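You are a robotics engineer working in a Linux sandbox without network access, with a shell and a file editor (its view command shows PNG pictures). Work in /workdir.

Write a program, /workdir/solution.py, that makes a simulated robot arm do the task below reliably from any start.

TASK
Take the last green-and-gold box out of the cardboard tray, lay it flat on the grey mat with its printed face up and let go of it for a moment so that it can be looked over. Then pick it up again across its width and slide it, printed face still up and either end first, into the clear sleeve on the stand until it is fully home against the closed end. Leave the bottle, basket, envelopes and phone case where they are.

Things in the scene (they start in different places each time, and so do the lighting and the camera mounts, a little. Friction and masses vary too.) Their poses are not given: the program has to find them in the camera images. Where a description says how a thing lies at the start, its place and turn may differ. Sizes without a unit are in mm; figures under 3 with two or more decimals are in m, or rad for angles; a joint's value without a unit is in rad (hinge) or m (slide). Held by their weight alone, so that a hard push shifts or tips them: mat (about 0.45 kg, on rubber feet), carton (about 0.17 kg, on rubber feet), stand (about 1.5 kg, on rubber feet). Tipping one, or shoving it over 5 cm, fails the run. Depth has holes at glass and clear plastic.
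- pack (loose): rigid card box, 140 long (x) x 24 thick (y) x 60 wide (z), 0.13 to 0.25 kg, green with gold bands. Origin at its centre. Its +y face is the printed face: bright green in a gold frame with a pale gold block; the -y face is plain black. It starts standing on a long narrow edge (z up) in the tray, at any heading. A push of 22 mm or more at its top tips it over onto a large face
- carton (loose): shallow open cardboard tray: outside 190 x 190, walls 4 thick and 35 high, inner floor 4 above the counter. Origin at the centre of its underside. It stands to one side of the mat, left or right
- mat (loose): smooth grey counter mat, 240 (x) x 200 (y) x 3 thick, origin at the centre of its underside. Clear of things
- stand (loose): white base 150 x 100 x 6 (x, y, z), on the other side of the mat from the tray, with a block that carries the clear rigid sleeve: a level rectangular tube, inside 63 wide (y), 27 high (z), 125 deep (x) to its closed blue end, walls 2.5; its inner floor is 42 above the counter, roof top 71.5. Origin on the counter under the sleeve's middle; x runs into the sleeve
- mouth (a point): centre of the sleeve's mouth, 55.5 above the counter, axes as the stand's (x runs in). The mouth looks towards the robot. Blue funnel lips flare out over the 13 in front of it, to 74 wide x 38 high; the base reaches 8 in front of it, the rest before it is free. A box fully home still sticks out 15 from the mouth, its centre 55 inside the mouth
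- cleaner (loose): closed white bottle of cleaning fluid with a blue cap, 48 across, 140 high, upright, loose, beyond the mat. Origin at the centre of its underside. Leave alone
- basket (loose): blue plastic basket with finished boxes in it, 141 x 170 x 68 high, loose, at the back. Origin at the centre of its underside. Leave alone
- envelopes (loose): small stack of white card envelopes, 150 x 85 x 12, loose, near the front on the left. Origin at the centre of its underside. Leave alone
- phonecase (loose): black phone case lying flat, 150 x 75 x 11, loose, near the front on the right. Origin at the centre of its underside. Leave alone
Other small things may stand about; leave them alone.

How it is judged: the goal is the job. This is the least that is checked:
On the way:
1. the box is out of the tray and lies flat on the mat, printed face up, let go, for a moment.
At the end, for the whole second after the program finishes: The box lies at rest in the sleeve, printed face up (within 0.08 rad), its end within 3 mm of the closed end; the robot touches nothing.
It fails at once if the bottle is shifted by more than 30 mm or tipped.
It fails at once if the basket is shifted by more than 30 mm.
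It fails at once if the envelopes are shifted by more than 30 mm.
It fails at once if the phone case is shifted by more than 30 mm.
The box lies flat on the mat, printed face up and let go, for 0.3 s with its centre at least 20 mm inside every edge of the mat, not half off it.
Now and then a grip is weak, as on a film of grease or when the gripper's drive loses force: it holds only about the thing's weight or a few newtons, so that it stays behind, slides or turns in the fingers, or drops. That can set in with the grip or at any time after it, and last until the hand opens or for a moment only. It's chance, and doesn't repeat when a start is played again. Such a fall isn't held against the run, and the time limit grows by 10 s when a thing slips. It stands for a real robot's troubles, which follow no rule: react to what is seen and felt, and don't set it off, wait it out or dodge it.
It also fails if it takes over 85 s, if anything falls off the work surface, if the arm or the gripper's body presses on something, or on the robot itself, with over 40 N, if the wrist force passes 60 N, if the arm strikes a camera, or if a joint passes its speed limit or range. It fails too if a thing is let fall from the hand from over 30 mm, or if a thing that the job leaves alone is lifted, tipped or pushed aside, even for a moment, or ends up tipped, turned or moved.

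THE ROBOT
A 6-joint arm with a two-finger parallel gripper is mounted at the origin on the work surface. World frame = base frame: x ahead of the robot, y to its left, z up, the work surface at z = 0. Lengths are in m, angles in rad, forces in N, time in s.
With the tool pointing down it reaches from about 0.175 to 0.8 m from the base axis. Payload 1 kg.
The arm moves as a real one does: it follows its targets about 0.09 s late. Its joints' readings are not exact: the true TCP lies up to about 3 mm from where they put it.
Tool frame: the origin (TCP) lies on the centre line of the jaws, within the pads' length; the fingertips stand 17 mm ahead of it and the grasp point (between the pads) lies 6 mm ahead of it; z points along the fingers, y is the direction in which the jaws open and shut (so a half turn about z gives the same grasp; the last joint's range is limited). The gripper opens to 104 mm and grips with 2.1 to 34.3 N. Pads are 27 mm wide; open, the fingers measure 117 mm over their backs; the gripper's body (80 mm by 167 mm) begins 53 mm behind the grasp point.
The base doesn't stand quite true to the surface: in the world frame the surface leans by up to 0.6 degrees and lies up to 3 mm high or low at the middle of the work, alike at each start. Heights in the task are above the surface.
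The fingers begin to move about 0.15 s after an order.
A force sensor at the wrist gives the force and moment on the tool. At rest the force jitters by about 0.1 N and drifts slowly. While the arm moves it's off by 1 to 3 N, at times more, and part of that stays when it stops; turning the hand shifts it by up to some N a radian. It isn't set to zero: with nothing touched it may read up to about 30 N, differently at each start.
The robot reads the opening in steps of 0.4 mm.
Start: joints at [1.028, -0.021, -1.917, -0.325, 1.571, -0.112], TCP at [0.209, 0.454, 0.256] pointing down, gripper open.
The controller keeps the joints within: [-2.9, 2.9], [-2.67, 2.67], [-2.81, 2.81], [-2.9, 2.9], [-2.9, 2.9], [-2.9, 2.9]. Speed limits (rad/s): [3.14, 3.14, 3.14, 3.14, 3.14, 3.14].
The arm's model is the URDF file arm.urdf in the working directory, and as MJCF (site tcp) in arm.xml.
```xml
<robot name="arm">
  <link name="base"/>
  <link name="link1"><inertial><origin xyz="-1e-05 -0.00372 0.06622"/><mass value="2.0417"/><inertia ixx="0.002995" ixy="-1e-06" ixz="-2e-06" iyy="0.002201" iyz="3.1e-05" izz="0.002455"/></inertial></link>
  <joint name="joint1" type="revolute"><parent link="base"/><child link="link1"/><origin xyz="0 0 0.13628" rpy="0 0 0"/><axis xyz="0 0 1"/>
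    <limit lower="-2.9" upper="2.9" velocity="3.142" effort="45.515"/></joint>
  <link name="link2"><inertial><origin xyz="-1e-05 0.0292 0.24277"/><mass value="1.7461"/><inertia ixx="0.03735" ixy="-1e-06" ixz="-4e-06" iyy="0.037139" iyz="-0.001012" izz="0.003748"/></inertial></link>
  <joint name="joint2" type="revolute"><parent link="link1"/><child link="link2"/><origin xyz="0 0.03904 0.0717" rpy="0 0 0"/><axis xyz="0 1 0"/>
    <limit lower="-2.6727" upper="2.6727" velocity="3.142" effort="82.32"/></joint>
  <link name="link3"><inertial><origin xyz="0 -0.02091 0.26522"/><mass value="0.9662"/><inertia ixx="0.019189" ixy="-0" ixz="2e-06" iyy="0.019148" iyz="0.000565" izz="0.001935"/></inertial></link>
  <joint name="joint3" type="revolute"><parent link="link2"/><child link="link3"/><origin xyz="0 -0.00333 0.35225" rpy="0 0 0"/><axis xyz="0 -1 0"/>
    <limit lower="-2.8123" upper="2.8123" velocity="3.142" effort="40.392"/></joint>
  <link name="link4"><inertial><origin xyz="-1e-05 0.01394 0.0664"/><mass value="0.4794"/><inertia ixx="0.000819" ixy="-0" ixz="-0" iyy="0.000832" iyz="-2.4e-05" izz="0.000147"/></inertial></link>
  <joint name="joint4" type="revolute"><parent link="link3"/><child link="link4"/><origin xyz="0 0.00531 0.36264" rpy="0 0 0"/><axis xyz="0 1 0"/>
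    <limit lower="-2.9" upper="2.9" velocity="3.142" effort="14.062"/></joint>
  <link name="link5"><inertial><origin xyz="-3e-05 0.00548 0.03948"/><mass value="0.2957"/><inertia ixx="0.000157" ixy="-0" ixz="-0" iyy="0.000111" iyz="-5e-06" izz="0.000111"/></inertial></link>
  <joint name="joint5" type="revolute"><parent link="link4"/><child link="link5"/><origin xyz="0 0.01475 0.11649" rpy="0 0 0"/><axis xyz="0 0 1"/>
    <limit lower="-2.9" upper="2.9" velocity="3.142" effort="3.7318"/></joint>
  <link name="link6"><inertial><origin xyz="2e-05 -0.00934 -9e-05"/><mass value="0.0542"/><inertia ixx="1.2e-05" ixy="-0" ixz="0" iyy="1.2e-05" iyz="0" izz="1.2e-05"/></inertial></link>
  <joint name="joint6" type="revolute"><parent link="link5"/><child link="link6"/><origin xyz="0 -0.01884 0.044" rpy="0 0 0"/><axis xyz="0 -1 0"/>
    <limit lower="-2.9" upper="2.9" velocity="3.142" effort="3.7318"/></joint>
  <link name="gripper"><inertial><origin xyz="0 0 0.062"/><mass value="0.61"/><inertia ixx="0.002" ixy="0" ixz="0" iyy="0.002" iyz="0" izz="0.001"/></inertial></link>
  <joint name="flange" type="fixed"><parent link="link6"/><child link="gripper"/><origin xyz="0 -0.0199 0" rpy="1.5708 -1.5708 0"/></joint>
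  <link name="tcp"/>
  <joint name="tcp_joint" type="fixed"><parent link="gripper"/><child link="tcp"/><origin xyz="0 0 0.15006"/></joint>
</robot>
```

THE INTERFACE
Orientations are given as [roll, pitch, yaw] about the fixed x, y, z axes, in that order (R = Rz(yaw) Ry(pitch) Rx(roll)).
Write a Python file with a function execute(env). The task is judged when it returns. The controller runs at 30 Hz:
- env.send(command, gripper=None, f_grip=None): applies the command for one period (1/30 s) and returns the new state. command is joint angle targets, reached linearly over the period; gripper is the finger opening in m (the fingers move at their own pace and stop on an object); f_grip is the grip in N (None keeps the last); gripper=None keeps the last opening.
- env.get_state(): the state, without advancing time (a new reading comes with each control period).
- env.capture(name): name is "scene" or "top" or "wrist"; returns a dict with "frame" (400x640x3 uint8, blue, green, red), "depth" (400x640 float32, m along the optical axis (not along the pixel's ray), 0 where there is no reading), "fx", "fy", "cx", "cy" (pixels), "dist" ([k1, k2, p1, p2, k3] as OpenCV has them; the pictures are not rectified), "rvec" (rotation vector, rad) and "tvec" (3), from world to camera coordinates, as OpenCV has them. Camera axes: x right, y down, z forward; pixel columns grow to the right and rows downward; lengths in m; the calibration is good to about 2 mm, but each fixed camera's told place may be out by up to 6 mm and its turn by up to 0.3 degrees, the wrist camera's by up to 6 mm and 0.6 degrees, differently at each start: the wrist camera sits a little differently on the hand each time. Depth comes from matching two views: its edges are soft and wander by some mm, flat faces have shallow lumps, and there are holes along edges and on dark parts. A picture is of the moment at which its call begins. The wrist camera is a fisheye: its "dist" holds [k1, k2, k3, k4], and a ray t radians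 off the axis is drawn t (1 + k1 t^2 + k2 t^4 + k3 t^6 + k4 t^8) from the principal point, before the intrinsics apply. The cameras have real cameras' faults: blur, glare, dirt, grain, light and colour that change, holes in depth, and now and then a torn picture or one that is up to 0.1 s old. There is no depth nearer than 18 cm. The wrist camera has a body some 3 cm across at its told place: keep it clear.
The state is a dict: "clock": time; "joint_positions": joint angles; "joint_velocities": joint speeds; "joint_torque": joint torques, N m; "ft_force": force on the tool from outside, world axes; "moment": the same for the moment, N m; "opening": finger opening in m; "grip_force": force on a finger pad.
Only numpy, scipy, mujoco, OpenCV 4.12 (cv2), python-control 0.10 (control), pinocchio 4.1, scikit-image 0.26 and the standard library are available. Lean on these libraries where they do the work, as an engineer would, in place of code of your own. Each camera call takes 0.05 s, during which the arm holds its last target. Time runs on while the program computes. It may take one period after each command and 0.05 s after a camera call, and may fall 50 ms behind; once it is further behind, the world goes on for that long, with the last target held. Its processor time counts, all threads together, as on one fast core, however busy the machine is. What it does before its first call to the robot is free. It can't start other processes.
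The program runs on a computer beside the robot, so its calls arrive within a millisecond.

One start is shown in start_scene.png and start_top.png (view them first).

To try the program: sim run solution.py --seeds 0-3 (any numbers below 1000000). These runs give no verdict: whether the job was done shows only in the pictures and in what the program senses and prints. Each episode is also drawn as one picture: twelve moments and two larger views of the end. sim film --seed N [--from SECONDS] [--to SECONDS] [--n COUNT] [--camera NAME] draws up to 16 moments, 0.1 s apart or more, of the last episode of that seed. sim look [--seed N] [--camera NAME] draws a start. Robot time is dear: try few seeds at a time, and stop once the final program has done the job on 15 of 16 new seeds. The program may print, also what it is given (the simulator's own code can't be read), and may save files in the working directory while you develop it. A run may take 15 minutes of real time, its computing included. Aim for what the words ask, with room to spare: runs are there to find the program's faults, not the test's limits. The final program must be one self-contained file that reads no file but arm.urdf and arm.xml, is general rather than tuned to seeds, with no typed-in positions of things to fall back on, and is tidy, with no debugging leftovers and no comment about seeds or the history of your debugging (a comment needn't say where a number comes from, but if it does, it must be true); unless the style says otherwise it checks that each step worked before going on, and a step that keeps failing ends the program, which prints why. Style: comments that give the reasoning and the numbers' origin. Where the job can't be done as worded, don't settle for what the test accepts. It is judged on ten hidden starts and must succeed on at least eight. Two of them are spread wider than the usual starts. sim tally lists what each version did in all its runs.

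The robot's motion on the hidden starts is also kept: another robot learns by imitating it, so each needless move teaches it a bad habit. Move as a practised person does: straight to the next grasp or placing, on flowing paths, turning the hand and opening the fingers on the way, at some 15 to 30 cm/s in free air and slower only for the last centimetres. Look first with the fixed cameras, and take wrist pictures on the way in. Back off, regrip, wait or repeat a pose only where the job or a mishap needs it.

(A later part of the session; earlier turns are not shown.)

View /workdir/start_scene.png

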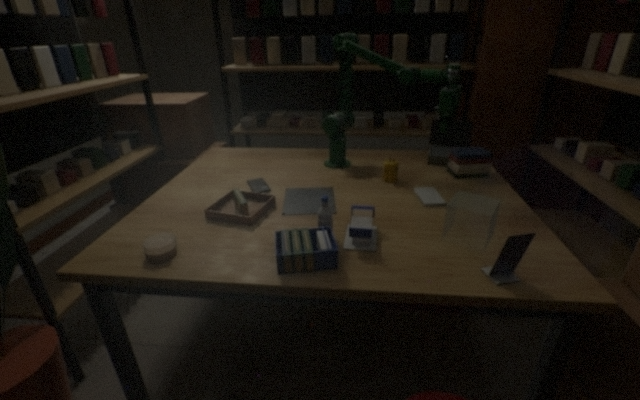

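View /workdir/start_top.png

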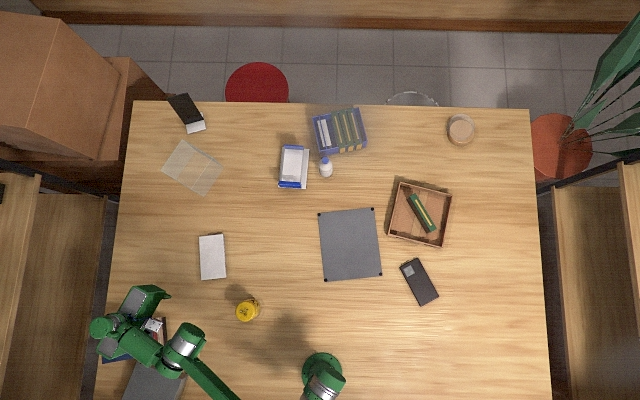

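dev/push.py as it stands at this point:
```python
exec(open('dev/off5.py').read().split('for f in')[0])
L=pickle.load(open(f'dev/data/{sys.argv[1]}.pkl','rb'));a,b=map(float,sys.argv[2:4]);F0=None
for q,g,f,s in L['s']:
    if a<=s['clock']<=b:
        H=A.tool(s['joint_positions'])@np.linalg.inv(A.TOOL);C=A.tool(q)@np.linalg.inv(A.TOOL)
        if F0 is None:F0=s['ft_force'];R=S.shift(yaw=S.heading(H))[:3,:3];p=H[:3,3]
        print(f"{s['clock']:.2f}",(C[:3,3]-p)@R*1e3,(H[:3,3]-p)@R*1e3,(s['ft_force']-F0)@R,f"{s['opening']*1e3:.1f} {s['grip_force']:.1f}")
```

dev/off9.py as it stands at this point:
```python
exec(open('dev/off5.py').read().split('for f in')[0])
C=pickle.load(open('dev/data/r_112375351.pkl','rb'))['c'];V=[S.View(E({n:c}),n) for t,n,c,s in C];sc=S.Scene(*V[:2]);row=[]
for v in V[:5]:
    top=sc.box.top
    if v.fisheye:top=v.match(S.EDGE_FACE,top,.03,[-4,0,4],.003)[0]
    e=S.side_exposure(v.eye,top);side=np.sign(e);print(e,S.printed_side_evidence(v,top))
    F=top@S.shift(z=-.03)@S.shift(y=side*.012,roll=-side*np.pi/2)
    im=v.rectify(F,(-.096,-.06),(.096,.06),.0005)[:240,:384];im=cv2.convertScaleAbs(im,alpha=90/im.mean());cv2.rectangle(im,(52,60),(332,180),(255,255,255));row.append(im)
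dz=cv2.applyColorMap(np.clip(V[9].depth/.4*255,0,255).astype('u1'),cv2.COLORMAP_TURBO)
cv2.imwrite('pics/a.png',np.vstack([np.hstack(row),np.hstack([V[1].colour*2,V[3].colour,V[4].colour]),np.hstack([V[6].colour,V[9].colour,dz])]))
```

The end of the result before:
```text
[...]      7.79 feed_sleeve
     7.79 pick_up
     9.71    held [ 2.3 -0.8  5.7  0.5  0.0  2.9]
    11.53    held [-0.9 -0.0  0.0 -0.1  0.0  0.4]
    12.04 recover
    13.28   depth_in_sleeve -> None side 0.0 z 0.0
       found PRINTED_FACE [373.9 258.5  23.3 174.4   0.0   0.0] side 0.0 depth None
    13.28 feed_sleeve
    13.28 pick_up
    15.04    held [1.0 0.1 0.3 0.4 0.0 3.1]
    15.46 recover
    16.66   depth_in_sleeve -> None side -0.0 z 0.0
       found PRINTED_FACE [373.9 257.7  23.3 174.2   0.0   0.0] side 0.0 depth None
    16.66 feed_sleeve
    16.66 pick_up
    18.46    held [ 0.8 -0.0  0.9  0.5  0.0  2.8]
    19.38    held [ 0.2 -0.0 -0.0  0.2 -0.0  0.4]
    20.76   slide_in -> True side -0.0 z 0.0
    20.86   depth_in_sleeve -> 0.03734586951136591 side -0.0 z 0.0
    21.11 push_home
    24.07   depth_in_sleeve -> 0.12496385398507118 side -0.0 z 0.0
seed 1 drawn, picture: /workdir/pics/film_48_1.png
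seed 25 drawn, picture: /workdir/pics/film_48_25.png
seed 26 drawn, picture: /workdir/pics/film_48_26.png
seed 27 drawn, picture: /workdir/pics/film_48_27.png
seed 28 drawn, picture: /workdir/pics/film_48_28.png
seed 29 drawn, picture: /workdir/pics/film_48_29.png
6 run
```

```bash
cd /workdir; sed -i 's/r_112375351/r_456716953/; s/V\[:5\]:/V[:5]:/; s/V\[1\].colour\*2/cv2.convertScaleAbs(V[1].colour,alpha=2)/' dev/off9.py; python dev/off9.py; python - <<'E'
import pickle
print('\n'.join(pickle.load(open(f'dev/data/r_456716953.pkl','rb'))['log'][:28]))
E
python dev/push.py r_437892446 12.9 13.3; sim film --seed 1 --from 10.2 --to 14.6 --n 8 --camera wrist
```

View /workdir/pics/a.png

```text
0.00740671958445938 0.0
0.4521891248169568 0.48483662605285627
0.6343783002906858 0.0
0.5278532017036386 0.0
-0.05237551068112183 -0.0
 0.00    #2 MAT          0.96 d [-19.6 290.5] 17.74
 0.00    #2 MAT          0.96 d [ -20.7 -109.7] 17.69
 0.00    #2 MAT          0.95 d [1.2 0.5] -0.32
 0.00    #2 STAND        0.62 d [ 245.6 -210.1] -50.00
 0.00    #2 STAND        0.92 d [-73.9 116.3] 9.72
 0.00    #2 STAND        0.92 d [-1.4  0.2] 0.18
 0.00    #2 LONE_BAR     0.94 d [24.7 84.4] -17.18
 0.00    #2 LONE_BAR     0.94 d [  23.3 -315.4] -17.34
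 0.00    #2 EDGE_FACE    0.65 d [2.1 0.1] -0.32
 0.00    #2 TRAY_RIM     0.52 d [ 0.1 -6.4] 9.87
 0.00    #2 SIDE_PRINT   0.21 d [-14.9  18.0] 0.00
 0.00    #2 rev          0.45 d [ 24.0 -18.0] 0.00
 0.00    #2 SIDE_PRINT   0.67 d [-24.0   2.6] 0.00
 0.00    #2 rev          0.12 d [24.0 18.0] 0.00
 0.00 judge_side
 0.00    #2 EDGE_FACE    0.26 d [ 8.5 -1.2] -0.31
 0.00   judge_side -> None side 0.48483662605285627 z 0.0
 0.00 lay_down
 0.00 pick_up
 0.00    route [0.0 0.0 0.0] crowd 00000000000000000000000000000000000000
 2.17 judge_side
 2.17    #3 EDGE_FACE    0.80 d [ 8.7 -4.3] -0.73
 2.17    #3 SIDE_PRINT   -0.43 d [ 21.0 -18.0] -0.00
 2.17    #3 rev          0.54 d [-15.7  -0.3] -0.00
 2.17   judge_side -> None side 0.48483662605285627 z 0.0
 3.36    #4 EDGE_FACE    0.95 d [ 6.1 -4.5] -0.01
 4.38    route [ 0.0 -0.0  0.0] crowd 33000000000000000
 5.91 lower_to
12.93 [ -0.2  -0.2 -10.4] [0.0 0.0 0.0] [0.0 0.0 0.0] 103.9 0.0
12.96 [ -0.2  -0.2 -14.0] [ 0.1 -0.0 -3.6] [ 0.5 -0.2 -0.7] 103.9 0.0
12.99 [ -0.1  -0.3 -17.2] [ 0.1 -0.1 -7.3] [ 0.9 -0.2 -0.6] 103.9 0.0
13.03 [ -0.1  -0.3 -19.7] [  0.1  -0.1 -10.8] [ 0.9 -0.7 -0.7] 103.9 0.0
13.06 [ -0.1  -0.3 -21.4] [  0.1  -0.1 -14.1] [0.7 0.3 0.0] 103.9 0.0
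13.09 [ -0.1  -0.3 -23.1] [  0.0  -0.2 -17.0] [ 0.6  0.4 -0.5] 103.9 0.0
13.12 [ -0.1  -0.3 -24.7] [ -0.0  -0.1 -19.3] [ 0.9  0.1 -0.8] 103.9 0.0
13.16 [ -0.1  -0.3 -26.3] [  0.1  -0.2 -21.2] [ 1.4  0.0 -0.6] 103.9 0.0
13.19 [ -0.1  -0.3 -27.2] [  0.1  -0.2 -23.0] [1.2 0.6 0.1] 103.9 0.0
13.22 [ -0.1  -0.3 -27.8] [  0.1  -0.2 -24.6] [1.2 0.4 0.0] 103.9 0.0
13.26 [ -0.1  -0.3 -27.8] [  0.2  -0.3 -25.6] [-0.0  1.0  2.5] 103.9 1.7
13.29 [ -0.1  -0.3 -27.8] [  0.5  -0.3 -25.8] [-2.3  1.3  5.5] 103.9 2.7
picture: /workdir/pics/part_3_1.png
```

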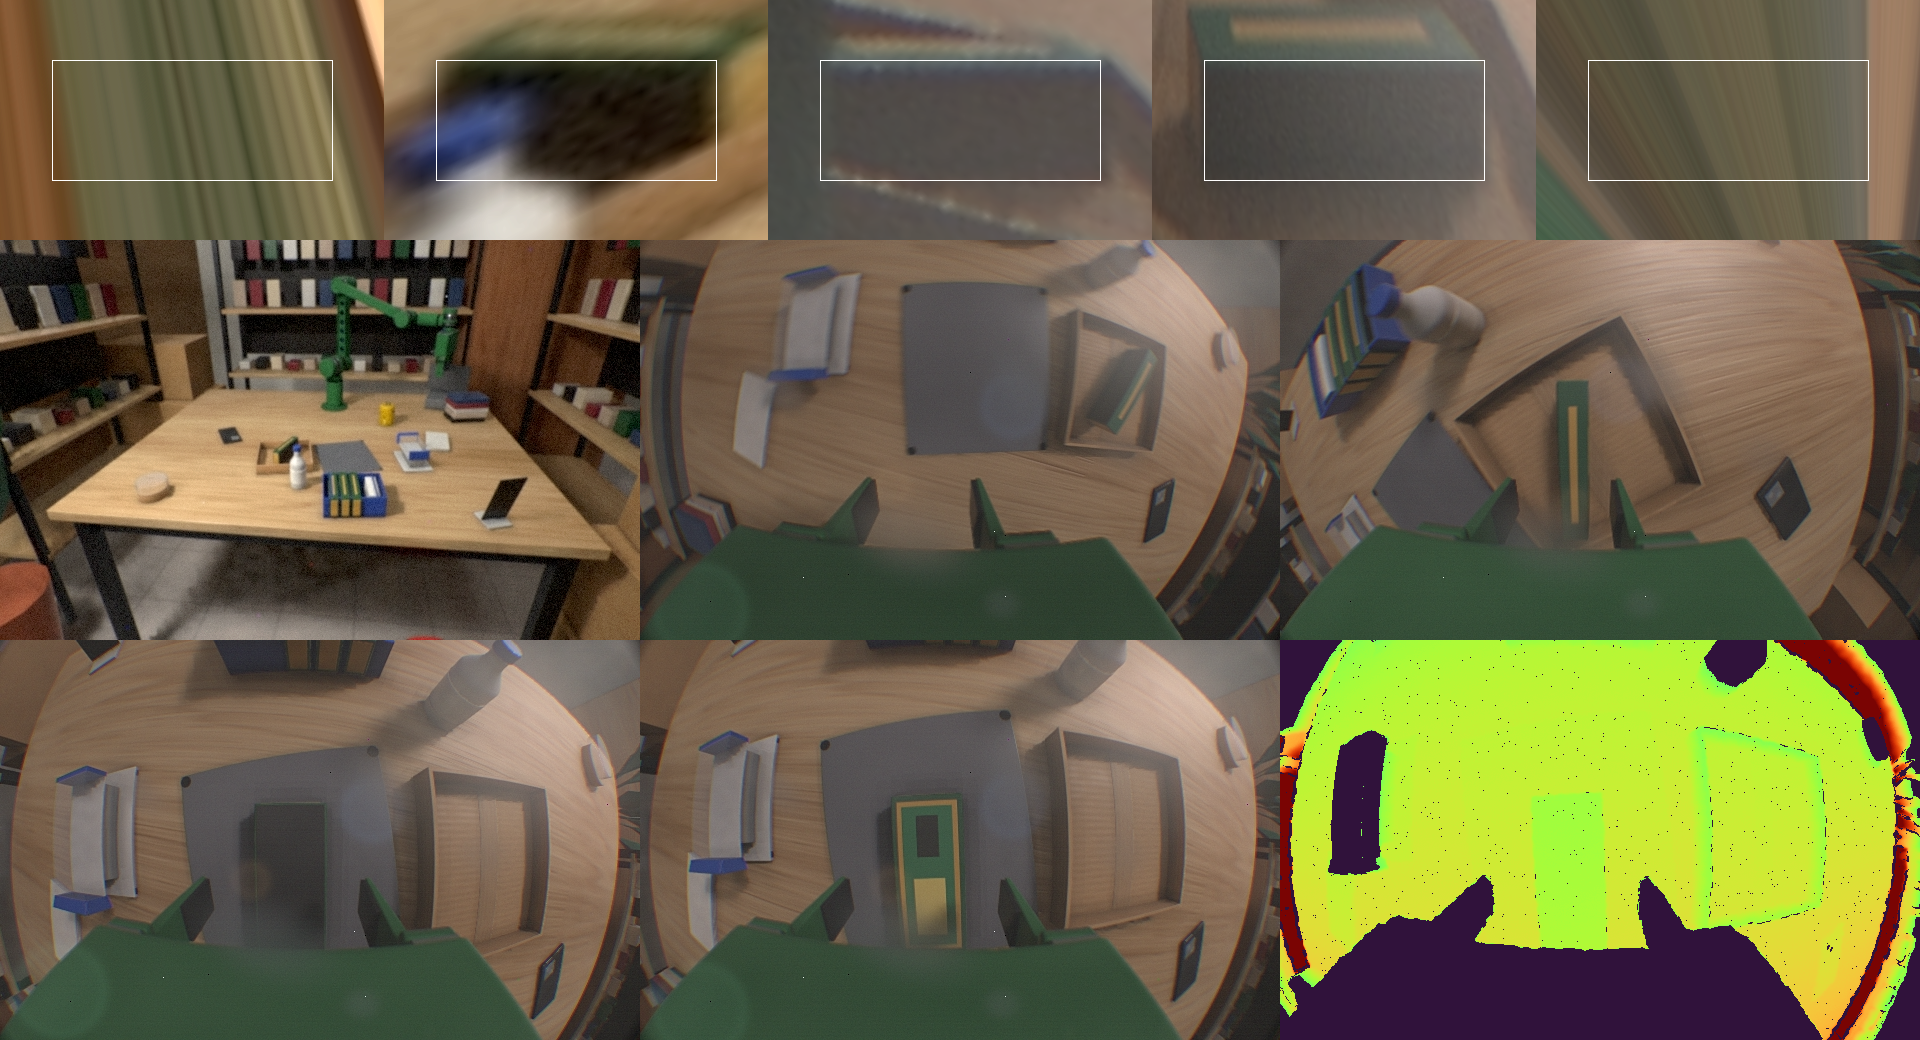

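```bash
cd /workdir; wc -l solution.py; sed -n 1,620p solution.py
```

```bash
cd /workdir; sed -n 620,1000p solution.py
```

```bash
cd /workdir; sed -n 1000,1400p solution.py; cat dev/ed.py dev/run.py dev/drop.py
```

```text
1344 solution.py
"""Take the box out of the tray, lay it on the mat printed face up, slide it into the sleeve.

1. The fixed cameras give the layout, a height map of what to avoid and the box's printed side.
2. The box is gripped across its thickness, so one finger would end up under it if the hand
   turned it flat.  Instead it is set on the mat on one edge, leaning past its tipping angle,
   and the opening finger lowers it onto its black face.
3. It is gripped across its width and fed into the sleeve as far as the fingers can follow.
   Box and funnel are measured by the same wrist camera, so the mount's error cancels.
4. Only 2 mm of it stay outside the funnel, so the fingertips push it the rest of the way.

Every step is checked.  After a mishap the box is looked for afresh and the job goes on from
however it lies.

A pose is (x, y, z, yaw, roll, pitch), turned as Rz Rx Ry.  The hand's frame has its origin at
the grasp point, z from the fingers to the wrist, y along the jaws and x towards the camera.
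Units are m, rad, N and s, except that shapes are drawn in mm.
"""
import itertools
import os
from dataclasses import dataclass, replace

import cv2
import mujoco
import numpy as np
from scipy.interpolate import BSpline
from scipy.spatial.transform import Rotation

cv2.setNumThreads(1)  # all threads' time is counted, so more of them gain nothing

# Sizes from the task description.
LENGTH, WIDTH, THICK = 0.140, 0.060, 0.024
TRAY_FLOOR, TRAY_WALL = 0.004, 0.035
MAT_HALF, MAT_TOP = np.array([0.120, 0.100]), 0.003
MOUTH_HEIGHT, SLEEVE_DEPTH, SLEEVE_PLAY, LIP = 0.0555, 0.125, 0.003, 0.013
FULL_OPEN, FULL_GRIP = 0.104, 34.0
GRASP_AHEAD_OF_TCP, TIP, PAD_HALF = 0.006, 0.011, 0.0135  # the tips are 11 mm past the grasp point
PERIOD = 1 / 30

# The box tips at atan(24 / 60) = 22 deg.  At 35 deg it is sure to, and the low corner of the
# gripper's body is still 41 mm above the mat.
LEAN = np.radians(35)
# Grasp point below the top of the standing box.  Any deeper, and the lower fingertip would
# reach the mat as it opens.
EDGE_DEPTH = 0.012
# For the sleeve the fingers point 15 deg forward: the camera then sees the funnel early, and in
# the last push only the fingertips come near the lips.
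PITCH = np.radians(-15)
FINGER_FRONT = TIP * np.sin(-PITCH) + PAD_HALF * np.cos(PITCH)
# Grasp point below the top of the flat box: the tips' low corners stay 5 mm above the mat.
FLAT_DEPTH = 0.005
# The flat box is gripped close to its centre of mass, where a weak grip has no leverage to
# hold.  It then goes 40 mm in, enough for the sleeve to carry it, before the fingers are
# LIP_GAP short of the lips (the camera's place along the hand may be 6 mm out).
GRIP_BACK, LIP_GAP = 0.006, 0.007
LEAST_DEPTH = 0.025  # a box that is less far in is not trusted to stay

FREE_SPEED, NEAR_SPEED, ACCELERATION = 0.28, 0.11, 0.7
TOUCH_SPEED = 0.018   # with 0.09 s of lag and some 5 N/mm, a touch at this speed stays under 10 N
TURN_RADIUS = 0.16    # a radian counts as this much path, which keeps turns under 1.8 rad/s
JOINT_STEP = 2.5 * PERIOD  # 80 % of the joints' speed limit
ROOM = 0.032          # wanted clearance: the top camera's map may be 13 mm out
MAX_MISHAPS = 8
LAST_START = 70.0     # no new attempt after this time: it could not end within the 85 s


class Mishap(Exception):
    """A step did not work; the box has to be found again."""


class GiveUp(Exception):
    """The job cannot go on."""


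# ------------------------------------------------------------------------------------- geometry

def frame(pose):
    """The 4x4 frame of a pose, or of each of an array of poses."""
    pose = np.asarray(pose, float)
    result = np.zeros(pose.shape[:-1] + (4, 4))
    result[..., :3, :3] = Rotation.from_euler("ZXY", pose[..., 3:]).as_matrix()
    result[..., :3, 3] = pose[..., :3]
    result[..., 3, 3] = 1
    return result


def shift(x=0.0, y=0.0, z=0.0, yaw=0.0, roll=0.0, pitch=0.0):
    return frame([x, y, z, yaw, roll, pitch])


def pose_of(matrix):
    return np.r_[matrix[:3, 3], Rotation.from_matrix(matrix[:3, :3]).as_euler("ZXY")]


def hand_pose(matrix):
    """A pose whose yaw is within half a turn of the arm's own bearing, as the last joint's is."""
    pose = pose_of(matrix)
    bearing = np.arctan2(pose[1], pose[0])
    pose[3] = bearing + wrap(pose[3] - bearing)
    return pose


def spin(angle):
    return np.array([[np.cos(angle), -np.sin(angle)], [np.sin(angle), np.cos(angle)]])


def wrap(angle):
    return (angle + np.pi) % (2 * np.pi) - np.pi


def heading(matrix):
    return np.arctan2(matrix[1, 0], matrix[0, 0])


def apply(matrix, points):
    return points @ matrix[:3, :3].T + matrix[:3, 3]


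def relative(base, matrix):
    return np.linalg.solve(base, matrix)


def moved(pose, offset):
    return pose + np.r_[offset, 0, 0, 0]


def raised(pose, height):
    return moved(pose, [0, 0, height])


def block(low, high, spacing=0.021):
    """Points that fill a cuboid."""
    axes = [np.linspace(a, b, int(np.ceil((b - a) / spacing)) + 1) for a, b in zip(low, high)]
    return np.array(list(itertools.product(*axes)))


def path_steps(poses):
    """The steps between poses, with turns counted as distance."""
    return np.diff(poses, axis=0) * np.repeat([1, TURN_RADIUS], 3)


class Path:
    """A quadratic B-spline of poses, by distance.  It leaves and arrives along the first and last
    legs between `points` and rounds the corners in between."""

    def __init__(self, points):
        degree = min(2, len(points) - 1)
        knots = np.r_[[0] * degree, np.linspace(0, 1, len(points) - degree + 1), [1] * degree]
        self.poses = BSpline(knots, np.array(points), degree)(np.linspace(0, 1, 40 * len(points)))
        self.travelled = np.r_[0, np.cumsum(np.linalg.norm(path_steps(self.poses), axis=1))]
        self.length = max(self.travelled[-1], 1e-4)

    def at(self, distances):
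        return np.column_stack([np.interp(distances, self.travelled, c) for c in self.poses.T])


# --------------------------------------------------------------------------------------- vision

def rect(x0, x1, half_y, z=0.0):
    return np.array([[x0, -half_y, z], [x1, -half_y, z], [x1, half_y, z], [x0, half_y, z]]) / 1000


def tube(x0, y0, z0, x1, y1, z1):
    """The four walls between two cross-sections, given by place, half width and half height."""
    signs = [(1, 1), (-1, 1), (-1, -1), (1, -1), (1, 1)]
    return [np.array([[x0, a * y0, b * z0], [x0, c * y0, d * z0],
                      [x1, c * y1, d * z1], [x1, a * y1, b * z1]]) / 1000
            for (a, b), (c, d) in zip(signs, signs[1:])]


def tone(bgr):
    """Red-green, yellow-blue and brightness.  In logarithms a change of light is an
    offset, which correlation ignores; the added 10 keeps grain in dark parts from counting."""
    mix = np.float32([[0, -1, 1], [-0.6, 0.3, 0.3], [0.25, 0.25, 0.25]])
    return np.log(np.float32(bgr) + 10) @ mix.T


def brightness(bgr):
    return tone(bgr)[..., 2].copy()


def blueness(bgr):
    log = np.log(np.float32(bgr) + 10)
    return np.clip((log[..., 0] - np.maximum(log[..., 1], log[..., 2]) - 0.1) / 0.3, 0, 1)


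def warmth(bgr):
    """High on the wooden counter, near zero on grey things."""
    log = np.log(np.float32(bgr) + 10)
    return log[..., 2] - log[..., 0]


@dataclass
class Pattern:
    """Flat-coloured polygons in a thing's frame, to be matched in that frame's xy plane."""
    polygons: list        # (corners, value), back to front
    window: tuple         # x from, x to and half width of the part that is compared, in mm
    background: object
    feature: object = None  # turns picture colours into the values that the polygons have
    banded: bool = False    # ignore what lies evenly across it: glare, shadows, the funnel's lip
    grain: float = 0.02     # added to the picture, so that fainter contrasts do not correlate

    def end_for_end(self):
        return replace(self, polygons=[(c * [-1, 1, 1], value) for c, value in self.polygons])

    def paint(self, eye, pixel):
        """The pattern as it appears in the plane from `eye`, and its first pixel's place."""
        x0, x1, half_y = np.array(self.window) / 1000
        size = np.round([(x1 - x0) / pixel, 2 * half_y / pixel]).astype(int)
        corner = np.array([(x0 + x1) / 2, 0]) - (size - 1) * pixel / 2
        fine = 4  # drawn larger and averaged down, for soft edges
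        canvas = np.full((size[1] * fine, size[0] * fine, np.size(self.background)),
                         self.background, np.float32)
        for corners, value in self.polygons:
            on_plane = eye[:2] + (corners[:, :2] - eye[:2]) * eye[2] / (eye[2] - corners[:, 2:])
            pixels = ((on_plane - corner) / pixel + 0.5) * fine - 0.5
            cv2.fillConvexPoly(canvas, np.round(pixels * 16).astype(np.int32),
                               np.ravel(value).astype(float).tolist(), shift=4)
        return cv2.resize(canvas, tuple(size), interpolation=cv2.INTER_AREA), corner


# The print's colours and sizes were read from rectified wrist pictures.
DARK_GREEN, GREEN, GOLD, PALE_GOLD, INK = tone(
    [(70, 100, 60), (85, 135, 65), (85, 165, 210), (115, 205, 220), (55, 55, 55)])
PRINT = [(rect(-70, 70, 30), DARK_GREEN), (rect(-64.4, 64.4, 25.2), GOLD),
         (rect(-60, 60, 20.7), GREEN), (rect(17.8, 51.6, 9), INK), (rect(-50.4, 0, 13.2), PALE_GOLD)]
PRINTED_FACE = Pattern(PRINT, (-70, 70, 29), DARK_GREEN, tone, banded=True)
BLACK_FACE = None  # glossy and blank: it is found by depth alone
EDGE_FACE = Pattern([(rect(-50.4, 50.4, 3.1), GOLD)], (-68, 68, 11), DARK_GREEN, tone, banded=True)
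# The front part of the print: when the box is held, the gripper's body can hide the rear.
HELD_PRINT = Pattern(PRINT, (-20, 69, 29), DARK_GREEN, tone, banded=True)
# The inside of the print by brightness alone: an upright face is often too shaded for colours.
SIDE_PRINT = Pattern([(c, colour[2]) for c, colour in PRINT], (-59, 59, 19.5), 0, brightness,
                     grain=0.12)
# The middle of the print, which the sleeve's walls do not hide.
SLEEVED_PRINT = Pattern(PRINT, (-60, 60, 17), GREEN, tone, banded=True)

# The stand is matched in the plane of the funnel's upper lip, with the origin above the mouth.
LIP_PLANE = 0.0185
FUNNEL = [wall - [0, 0, LIP_PLANE] for wall in tube(0.5, 35.5, 16, -13.5, 39, 21)]
SLEEVE = [wall - [0, 0, LIP_PLANE] for wall in tube(0, 34, 16, 125, 34, 16)]
END_WALL = [wall - [0, 0, LIP_PLANE] for wall in tube(125, 34, 16, 128, 34, 16)]
MOUTH = Pattern([(wall, 1) for wall in FUNNEL], (-20, 10, 50), 0, blueness)
# Values: (hole in the depth, blue).
STAND = Pattern([(wall, (1, 0)) for wall in SLEEVE] + [(wall, (0, 1)) for wall in FUNNEL + END_WALL],
                (-32, 146, 56), (0, 0))
MAT = Pattern([(rect(-120, 120, 100), 0)], (-140, 140, 120), 1, warmth)
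# Shapes in the height picture, where depth smears the tray's walls to about 12 mm.
LONE_BAR = Pattern([(rect(-70, 70, 12), 1)], (-90, 90, 48), 0)
TRAY_RIM = Pattern([(rect(-99, 99, 99), 1), (rect(-87, 87, 87), 0)], (-112, 112, 112), 0)


class View:
    """One picture with its calibration."""

    def __init__(self, env, name):
        shot = env.capture(name)
        self.fisheye = name == "wrist"
        self.colour, self.depth = shot["frame"], shot["depth"]
        self.focal = np.array([shot["fx"], shot["fy"]])
        self.centre = np.array([shot["cx"], shot["cy"]])
        self.distortion = np.ravel(shot["dist"]).astype(float)
        rotation = cv2.Rodrigues(np.asarray(shot["rvec"], float))[0]
        self.camera = np.eye(4)  # the camera's frame in the world
        self.camera[:3] = np.c_[rotation.T, -rotation.T @ np.ravel(shot["tvec"])]

    @property
    def eye(self):
        return self.camera[:3, 3]

    def project(self, points):
        """OpenCV's lens models, written out: its own calls also work out Jacobians, and for
        whole patches that takes longer than a control period."""
        x, y, z = np.moveaxis((points - self.eye) @ self.camera[:3, :3], -1, 0)
        if self.fisheye:
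            radius = np.hypot(x, y) + 1e-9
            angle = np.arctan2(radius, z)
            scale = angle * np.polyval(np.r_[self.distortion[::-1], 1], angle ** 2) / radius
            x, y = x * scale, y * scale
        else:
            k1, k2, p1, p2, k3 = self.distortion
            x, y = x / z, y / z
            r2 = x * x + y * y
            scale = np.polyval([k3, k2, k1, 1], r2)
            x, y = (x * scale + 2 * p1 * x * y + p2 * (r2 + 2 * x * x),
                    y * scale + 2 * p2 * x * y + p1 * (r2 + 2 * y * y))
        return np.stack([x, y], -1) * self.focal + self.centre

    def rays(self, step):
        """World direction, per unit of depth, of every `step`-th pixel."""
        rows, columns = np.mgrid[:self.depth.shape[0]:step, :self.depth.shape[1]:step]
        pixels = np.stack([columns, rows], -1).reshape(-1, 1, 2).astype(float)
        lens = np.r_[np.c_[np.diag(self.focal), self.centre], [[0, 0, 1]]]
        undistort = cv2.fisheye.undistortPoints if self.fisheye else cv2.undistortPoints
        flat = undistort(pixels, lens, self.distortion).reshape(rows.shape + (2,))
        return np.dstack([flat, np.ones(rows.shape)]) @ self.camera[:3, :3].T

    def cloud(self, step):
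        """World points of every `step`-th pixel; NaN where there is no depth."""
        depth = self.depth[::step, ::step]
        return self.eye + self.rays(step) * np.where(depth > 0, depth, np.nan)[..., None]

    def rectify(self, where, low, high, pixel, image=None):
        """The picture, or another `image` of this camera, as it falls on a frame's xy plane."""
        x, y = np.meshgrid(np.arange(low[0], high[0], pixel), np.arange(low[1], high[1], pixel))
        pixels = self.project(apply(where, np.dstack([x, y, 0 * x]))).astype(np.float32)
        return cv2.remap(self.colour if image is None else image, pixels, None, cv2.INTER_LINEAR,
                         borderMode=cv2.BORDER_REPLICATE)

    def match(self, pattern, guess, reach, turns, pixel, image=None):
        """Find a pattern in the xy plane of `guess`, within `reach` of its origin and turned
        by one of the evenly spaced `turns` (degrees).  Returns its frame and its correlation."""
        template, corner = pattern.paint(apply(np.linalg.inv(guess), self.eye), pixel)
        margin = np.round(np.broadcast_to(reach, 2) / pixel).astype(int)
        size = np.array(template.shape[1::-1]) + 2 * margin
        corner = corner - margin * pixel

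        # Rectify the plane once, large enough for every turn of the searched window.
        turns = np.radians(turns)
        window = corner + np.array([[0, 0], [1, 0], [0, 1], [1, 1]]) * size * pixel
        outline = np.vstack([window @ spin(turn).T for turn in turns])
        low, high = outline.min(0), outline.max(0)
        plane = self.rectify(guess, low, high, pixel, image)
        if pattern.feature:
            plane = pattern.feature(plane)

        def correlate(turn):
            to_plane = np.c_[spin(turn), (spin(turn) @ corner - low) / pixel]
< truncated lines 329-341 >
...scores.argmax()
        turn = np.interp(best + summit(scores, best)[0], np.arange(len(turns)), turns)
        score, place = results[best] if turn == turns[best] else correlate(turn)
        return guess @ shift(yaw=turn) @ shift(*place), float(score)

    def match_either_way(self, pattern, *search):
        return max((self.match(p, *search) for p in (pattern, pattern.end_for_end())),
                   key=lambda found: found[1])

    def align(self, pattern, guess):
        """Refine a flat pattern's frame in height and pitch as well, from its size and its
        perspective, by Gauss-Newton steps.  Returns the frame and the correlation."""
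        pixel = 0.0015
        template, corner = pattern.paint(np.array([0, 0, 1.0]), pixel)
        far_corner = corner + (np.array(template.shape[1::-1]) - 0.5) * pixel

        def detail(image):
            """Edges without the shadows, as a unit vector."""
            image = cv2.GaussianBlur(image, (0, 0), 0.8) - cv2.GaussianBlur(image, (0, 0), 4)
            return image.ravel() / np.linalg.norm(image)

        def seen(where):
            return detail(pattern.feature(self.rectify(where, corner, far_corner, pixel)))

        wanted = detail(template)
        middle = shift(x=(corner[0] + far_corner[0]) / 2)

        def nudged(where, change):
            return where @ middle @ frame(change) @ np.linalg.inv(middle)

        # Each nudge (x, y, z, yaw, pitch) moves the pattern by a fraction of a pixel.
        nudges = np.diag([0.0004, 0.0004, 0.0015, 0.012, 0.0, 0.05])[[0, 1, 2, 3, 5]]
        for _ in range(10):
            now = seen(guess)
            slopes = np.column_stack([seen(nudged(guess, nudge)) - now for nudge in nudges])
            step = np.linalg.lstsq(slopes, wanted / max(now @ wanted, 0.5) - now, rcond=None)[0]
            guess = nudged(guess, np.clip(step, -4, 4) @ nudges)
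            if np.abs(step).max() < 0.08:
                break
        return guess, float(seen(guess) @ wanted)


def banded_correlation(patch, template):
    """Normalised correlation with each column's mean taken out, of template and patch alike."""
    rows, columns = template.shape[:2]
    template = template - template.mean(0)
    product = cv2.matchTemplate(patch, template, cv2.TM_CCORR)
    variance = (cv2.blur(patch ** 2, (1, rows), anchor=(0, 0))
                - cv2.blur(patch, (1, rows), anchor=(0, 0)) ** 2).sum(2)
    energy = rows * cv2.boxFilter(variance, -1, (columns, 1), anchor=(0, 0), normalize=False)
    energy = np.maximum(energy[:product.shape[0], :product.shape[1]], 1e-6)
    return product / np.sqrt(energy) / np.linalg.norm(template)


def summit(values, index):
    """Offset and gain in height of the parabola through a maximum and its two neighbours."""
    if not 0 < index < len(values) - 1:
        return 0.0, 0.0
    before, middle, after = values[index - 1:index + 2]
    offset = (after - before) / max(2 * (2 * middle - before - after), 1e-9)
    return offset, (after - before) * offset / 4


def spread(limit, step):
    return np.arange(-limit, limit + step / 2, step)


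@dataclass
class Box:
    """Where the box is: the frame of its upper face (x along its length), and which face it is."""
    top: np.ndarray
    face: Pattern
    printed_side: float = 0.0  # when on edge: evidence that the print faces the frame's +y

    def turned(self):
        """The same box, described from its other end."""
        return Box(self.top @ shift(yaw=np.pi), self.face, -self.printed_side)


def match_face(view, box, reach, turns, pixel):
    """Refine the frame of the box's upper face."""
    match = view.match_either_way if box.face is PRINTED_FACE else view.match
    return match(box.face, box.top, reach, turns, pixel)


def side_exposure(eye, top):
    """How much of a standing box's large face shows from `eye`: the cosine to its normal."""
    sight = apply(np.linalg.inv(top), eye) - [0, 0, -WIDTH / 2]
    return sight[1] / np.linalg.norm(sight)


def printed_side_evidence(view, top):
    """Up to +1 if the standing box's print faces +y, to -1 if it faces -y, 0 if it can't be told."""
    exposure = side_exposure(view.eye, top)
    side = np.sign(exposure)
    face = top @ shift(y=side * THICK / 2, z=-WIDTH / 2, roll=-side * np.pi / 2)
    score = view.match_either_way(SIDE_PRINT, face, (0.024, 0.018), [0], 0.003)[1]

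    # Printed faces in full view were seen to score over 0.75, black ones up to about 0.5.  But
    # a hidden face scores low too, so black also needs an evenly dark patch of nearly its size.
    shade = cv2.blur(brightness(view.rectify(face, (-0.081, -0.036), (0.081, 0.036), 0.003)), (5, 5))
    patches = np.lib.stride_tricks.sliding_window_view(shade, (9, 35))
    darkness = np.percentile(shade, 90) - patches.mean((2, 3))
    black = ((darkness > 0.2) & (patches.std((2, 3)) < 0.025 + 0.1 * darkness)).any()
    verdict = -0.8 if black and score < 0.6 else np.clip((score - 0.55) / 0.25, 0, 1)
    return side * verdict * np.clip((abs(exposure) - 0.2) / 0.2, 0, 1)  # edge-on tells nothing


# ---------------------------------------------------------------------------------------- scene

def hand_points(opening):
    """The hand's outline in its own frame: fingers, body, camera and wrist."""
    finger = block([-PAD_HALF, opening / 2, -TIP], [PAD_HALF, opening / 2 + 0.0065, 0.053])
    return np.vstack([finger, finger * [1, -1, 1],
                      block([-0.04, -0.0835, 0.053], [0.04, 0.0835, 0.053]),
                      block([-0.04, -0.0835, 0.08], [0.04, 0.0835, 0.15], 0.04),
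                      block([0.06, -0.035, 0.115], [0.097, 0.005, 0.155], 0.04),
                      block([-0.035, -0.035, 0.17], [0.035, 0.035, 0.21], 0.07)])


def box_points(top_in_hand, gripped_width):
    half_y, depth = gripped_width / 2, WIDTH + THICK - gripped_width
    return apply(top_in_hand, block([-LENGTH / 2, -half_y, -depth], [LENGTH / 2, half_y, 0], 0.024))


class Scene:
    """The counter and the things on it, as surveyed by the fixed cameras."""
    CELL = 0.004
    LOW, HIGH = np.array([0.05, -0.70]), np.array([1.0, 0.70])  # mapped area: the arm's reach
    RINGS = np.array([0.008, 0.016, 0.024, 0.032])

    def __init__(self, top, side):
        self.fit_surface([top, side])
        cloud = top.cloud(1)
        height = np.nan_to_num(cloud[..., 2] - self.surface(cloud)).astype(np.float32)
        height = cv2.medianBlur(height, 3)
        holes = cv2.morphologyEx(np.uint8(top.depth == 0), cv2.MORPH_OPEN, np.ones((3, 3)))

        def search(name, pattern, level, turns, image=None):
            """Coarse search of all that the arm can reach."""
            found = [top.match(pattern, self.level([0.55, y], level, 0), 0.34, turns, 0.008,
                               image) for y in (-0.2, 0.2)]
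            place, score = max(found, key=lambda m: m[1])
            if score < 0.4:
                raise GiveUp(f"the top camera does not show the {name}")
            return self.level(place[:2, 3], level, heading(place))

        guess = search("mat", MAT, MAT_TOP, spread(90, 10))
        self.mat = top.match(MAT, guess, 0.02, spread(8, 4), 0.004)[0]

        clear_and_blue = np.dstack([np.float32(holes), blueness(top.colour)])
        guess = search("sleeve", STAND, MOUTH_HEIGHT + LIP_PLANE, spread(50, 10), clear_and_blue)
        self.lip = top.match(STAND, guess, 0.014, spread(8, 2), 0.002, clear_and_blue)[0]

        # The boxes in the basket look the same, but only this one has a gap all round it.
        tall = np.clip((height - 0.025) / 0.025, 0, 1)
        guess = search("box", LONE_BAR, TRAY_FLOOR + WIDTH, spread(90, 10), tall)
        self.box = Box(top.match(EDGE_FACE, guess, 0.016, spread(12, 3), 0.002)[0], EDGE_FACE)

        self.box_place, self.registered = self.box.top[:2, 3].copy(), False
        near_box = self.inside(self.box.top, cloud, 0.085, 0.03)
        rim = np.where(near_box, 0, np.clip(height / 0.02, 0, 1)).astype(np.float32)
        self.tray = top.match(TRAY_RIM, self.level(self.box_place, TRAY_WALL, 0), 0.06,
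                              spread(48, 4), 0.004, rim)[0]
        self.map_obstacles(top, cloud, height, holes)

    def register(self, seen):
        """Move the survey towards where the wrist camera first saw the box.  Not all the way:
        that camera's error is about half the top camera's."""
        if not self.registered:
            offset = 0.75 * (seen[:2, 3] - self.box_place)
            self.low = self.low + offset
            self.mat, self.tray, self.lip = (shift(*offset) @ f for f in (self.mat, self.tray, self.lip))
            self.registered = True

    def fit_surface(self, views):
        """The counter's plane: the mean of the cameras' fits, kept within the stated 3 mm."""
        fits = []
        for view in views:
            points = view.cloud(5).reshape(-1, 3)
            points = points[(np.abs(points - [0.5, 0, 0]) < [0.35, 0.55, 0.03]).all(1)]
            terms = np.c_[points[:, 0] - 0.5, points[:, 1], np.ones(len(points))]
            keep = np.ones(len(points), bool)
            for band in (0.01, 0.006, 0.005, 0.005):  # twice the depth's scatter, in the end
                fit = np.linalg.lstsq(terms[keep], points[keep, 2], rcond=None)[0]
                keep = np.abs(points[:, 2] - terms @ fit) < band
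            fits.append(fit)
        self.plane = np.clip(np.mean(fits, 0), [-0.0105, -0.0105, -0.003], [0.0105, 0.0105, 0.003])
        self.top_camera_plane = fits[0]

    def surface(self, place, plane=None):
        a, b, c = self.plane if plane is None else plane
        place = np.asarray(place)
        return a * (place[..., 0] - 0.5) + b * place[..., 1] + c

    def level(self, place, height, yaw):
        """A level frame at a height above the counter."""
        return shift(place[0], place[1], self.surface(place) + height, yaw)

    @staticmethod
    def inside(where, points, half_x, half_y):
        local = apply(np.linalg.inv(where), points)
        return (np.abs(local[..., 0]) < half_x) & (np.abs(local[..., 1]) < half_y)

    def cells(self, points):
        index = ((points[..., :2] - self.low) / self.CELL).astype(int)
        return tuple(np.clip(index[..., k], 0, self.shape[k] - 1) for k in (0, 1))

    def map_obstacles(self, top, cloud, height, holes):
        """A map of heights, widened by each of RINGS so that clearances are a look-up."""
        self.low = self.LOW
        self.shape = tuple(np.round((self.HIGH - self.LOW) / self.CELL).astype(int))
        heights = np.zeros(self.shape, np.float32)
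        # Heights are taken from this camera's own plane, which removes its calibration error.
        # Things higher than 0.19 m are the arm itself.
        height = height + np.nan_to_num(self.surface(cloud) - self.surface(cloud, self.top_camera_plane))
        solid = (cv2.blur(height, (5, 5)) > 0.0065) & (height < 0.19) & (top.depth > 0)
        np.maximum.at(heights, self.cells(cloud[solid]), np.maximum(height[solid], 0.012))
        # The bottle's far side is hidden: widen its cap to the whole 48 x 140 mm.
        heights = np.maximum(heights, 0.14 * self.widen(np.float32(heights > 0.1), 0.012))

        def draw(where, corners, value):
            rows, columns = self.cells(apply(where, corners))
            cv2.fillConvexPoly(heights, np.c_[columns, rows].astype(np.int32), value)

        # Dark, colourless things give little depth and are taken to lie flat.  Other holes in the
        # depth are clear things of unknown height.
        colour = cv2.blur(top.colour, (3, 3))[::2, ::2]
        dark = (colour.mean(2) < 0.8 * np.median(colour)) & (warmth(colour) < np.median(warmth(colour)) - 0.25)
        clear = holes[::2, ::2] * ~dark
        clear = cv2.morphologyEx(clear, cv2.MORPH_OPEN, np.ones((4, 4))) > 0  # 25 mm or larger
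        rays, clear = top.rays(2)[dark | clear], clear[dark | clear]
        on_lip_plane = top.eye + rays * (self.lip[2, 3] - top.eye[2]) / rays[:, 2:]
        known = (self.inside(self.lip @ shift(x=0.06), on_lip_plane, 0.095, 0.06)
                 | self.inside(self.tray, on_lip_plane, 0.11, 0.11))
        for level, chosen in ((0.012, ~known), (0.06, clear & ~known), (0.12, clear & ~known)):
            points = top.eye + rays[chosen] * (level - top.eye[2]) / rays[chosen, 2:]
            np.maximum.at(heights, self.cells(points), level)

        draw(self.mat, rect(-115, 115, 95), 0.0)
        draw(self.tray, rect(-95, 95, 95), TRAY_WALL)
        draw(self.tray, rect(-89, 89, 89), 0.0)
        draw(self.lip, rect(-13, 128, 39), MOUTH_HEIGHT + 0.021)
        self.heights = heights
        floorless = np.where(heights > 0, heights, -1).astype(np.float32)
        self.widened = np.dstack([self.widen(floorless, ring) for ring in self.RINGS])

    def widen(self, grid, radius):
        size = 2 * round(radius / self.CELL) + 1
        return cv2.dilate(grid, cv2.getStructuringElement(cv2.MORPH_ELLIPSE, (size, size)))

    def crowding(self, poses, points):
        """For each hand pose, a cost: 0 with ROOM all round `points` and the forearm, 1 at a
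        touch or out of reach, and more when they cut into something."""
        poses = np.atleast_2d(poses)
        frames = frame(poses)
        # From arm.urdf: the wrist is 176 mm above the grasp point; joint 4 is 160 mm behind it,
        # square to the hand in the arm's plane; the shoulder is 208 mm high, 715 mm from joint 4
        # at full stretch and 120 mm when folded.
        wrist = frames[:, :3, 3] + 0.176 * frames[:, :3, 2]
        bearing = np.arctan2(wrist[:, 1], wrist[:, 0])
        link = np.cross(np.c_[-np.sin(bearing), np.cos(bearing), 0 * bearing], frames[:, :3, 2])
        link /= np.linalg.norm(link, axis=1, keepdims=True)
        stretch = np.linalg.norm(wrist - 0.16 * link - [0, 0, 0.208], axis=1)
        beyond = (stretch > 0.70) | (stretch < 0.14) | (np.abs(poses[:, 3] - bearing) > 2.6)
        forearm = wrist[:, None] - np.linspace(0.04, 0.18, 6)[:, None] * link[:, None] - [0, 0, 0.045]

        world = points @ frames[:, :3, :3].transpose(0, 2, 1) + frames[:, None, :3, 3]
        world = np.concatenate([world, forearm], axis=1)
        above = world[..., 2] - self.surface(world)
        # Heights are known better than places, so room overhead counts double.
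        overhead = 2 * (above[..., None] - self.widened[self.cells(world)]).min(1)
        room = np.maximum(overhead, np.r_[-0.02, self.RINGS[:-1]]).min(1)
        room = np.minimum(room, 16 * above.min(1))  # over the bare counter 2 mm are enough
        return (np.clip(ROOM - room, 0, 0.06) / ROOM) ** 2 + 5 * beyond

    def route(self, leave, arrive, points):
        """Spline points from the `leave` poses to the `arrive` poses: as direct as there is
        room for.  Going round is preferred to going over, as a box dropped from low stays near."""
        middle = (leave[-1] + arrive[0]) / 2
        line = arrive[0] - leave[-1]
```

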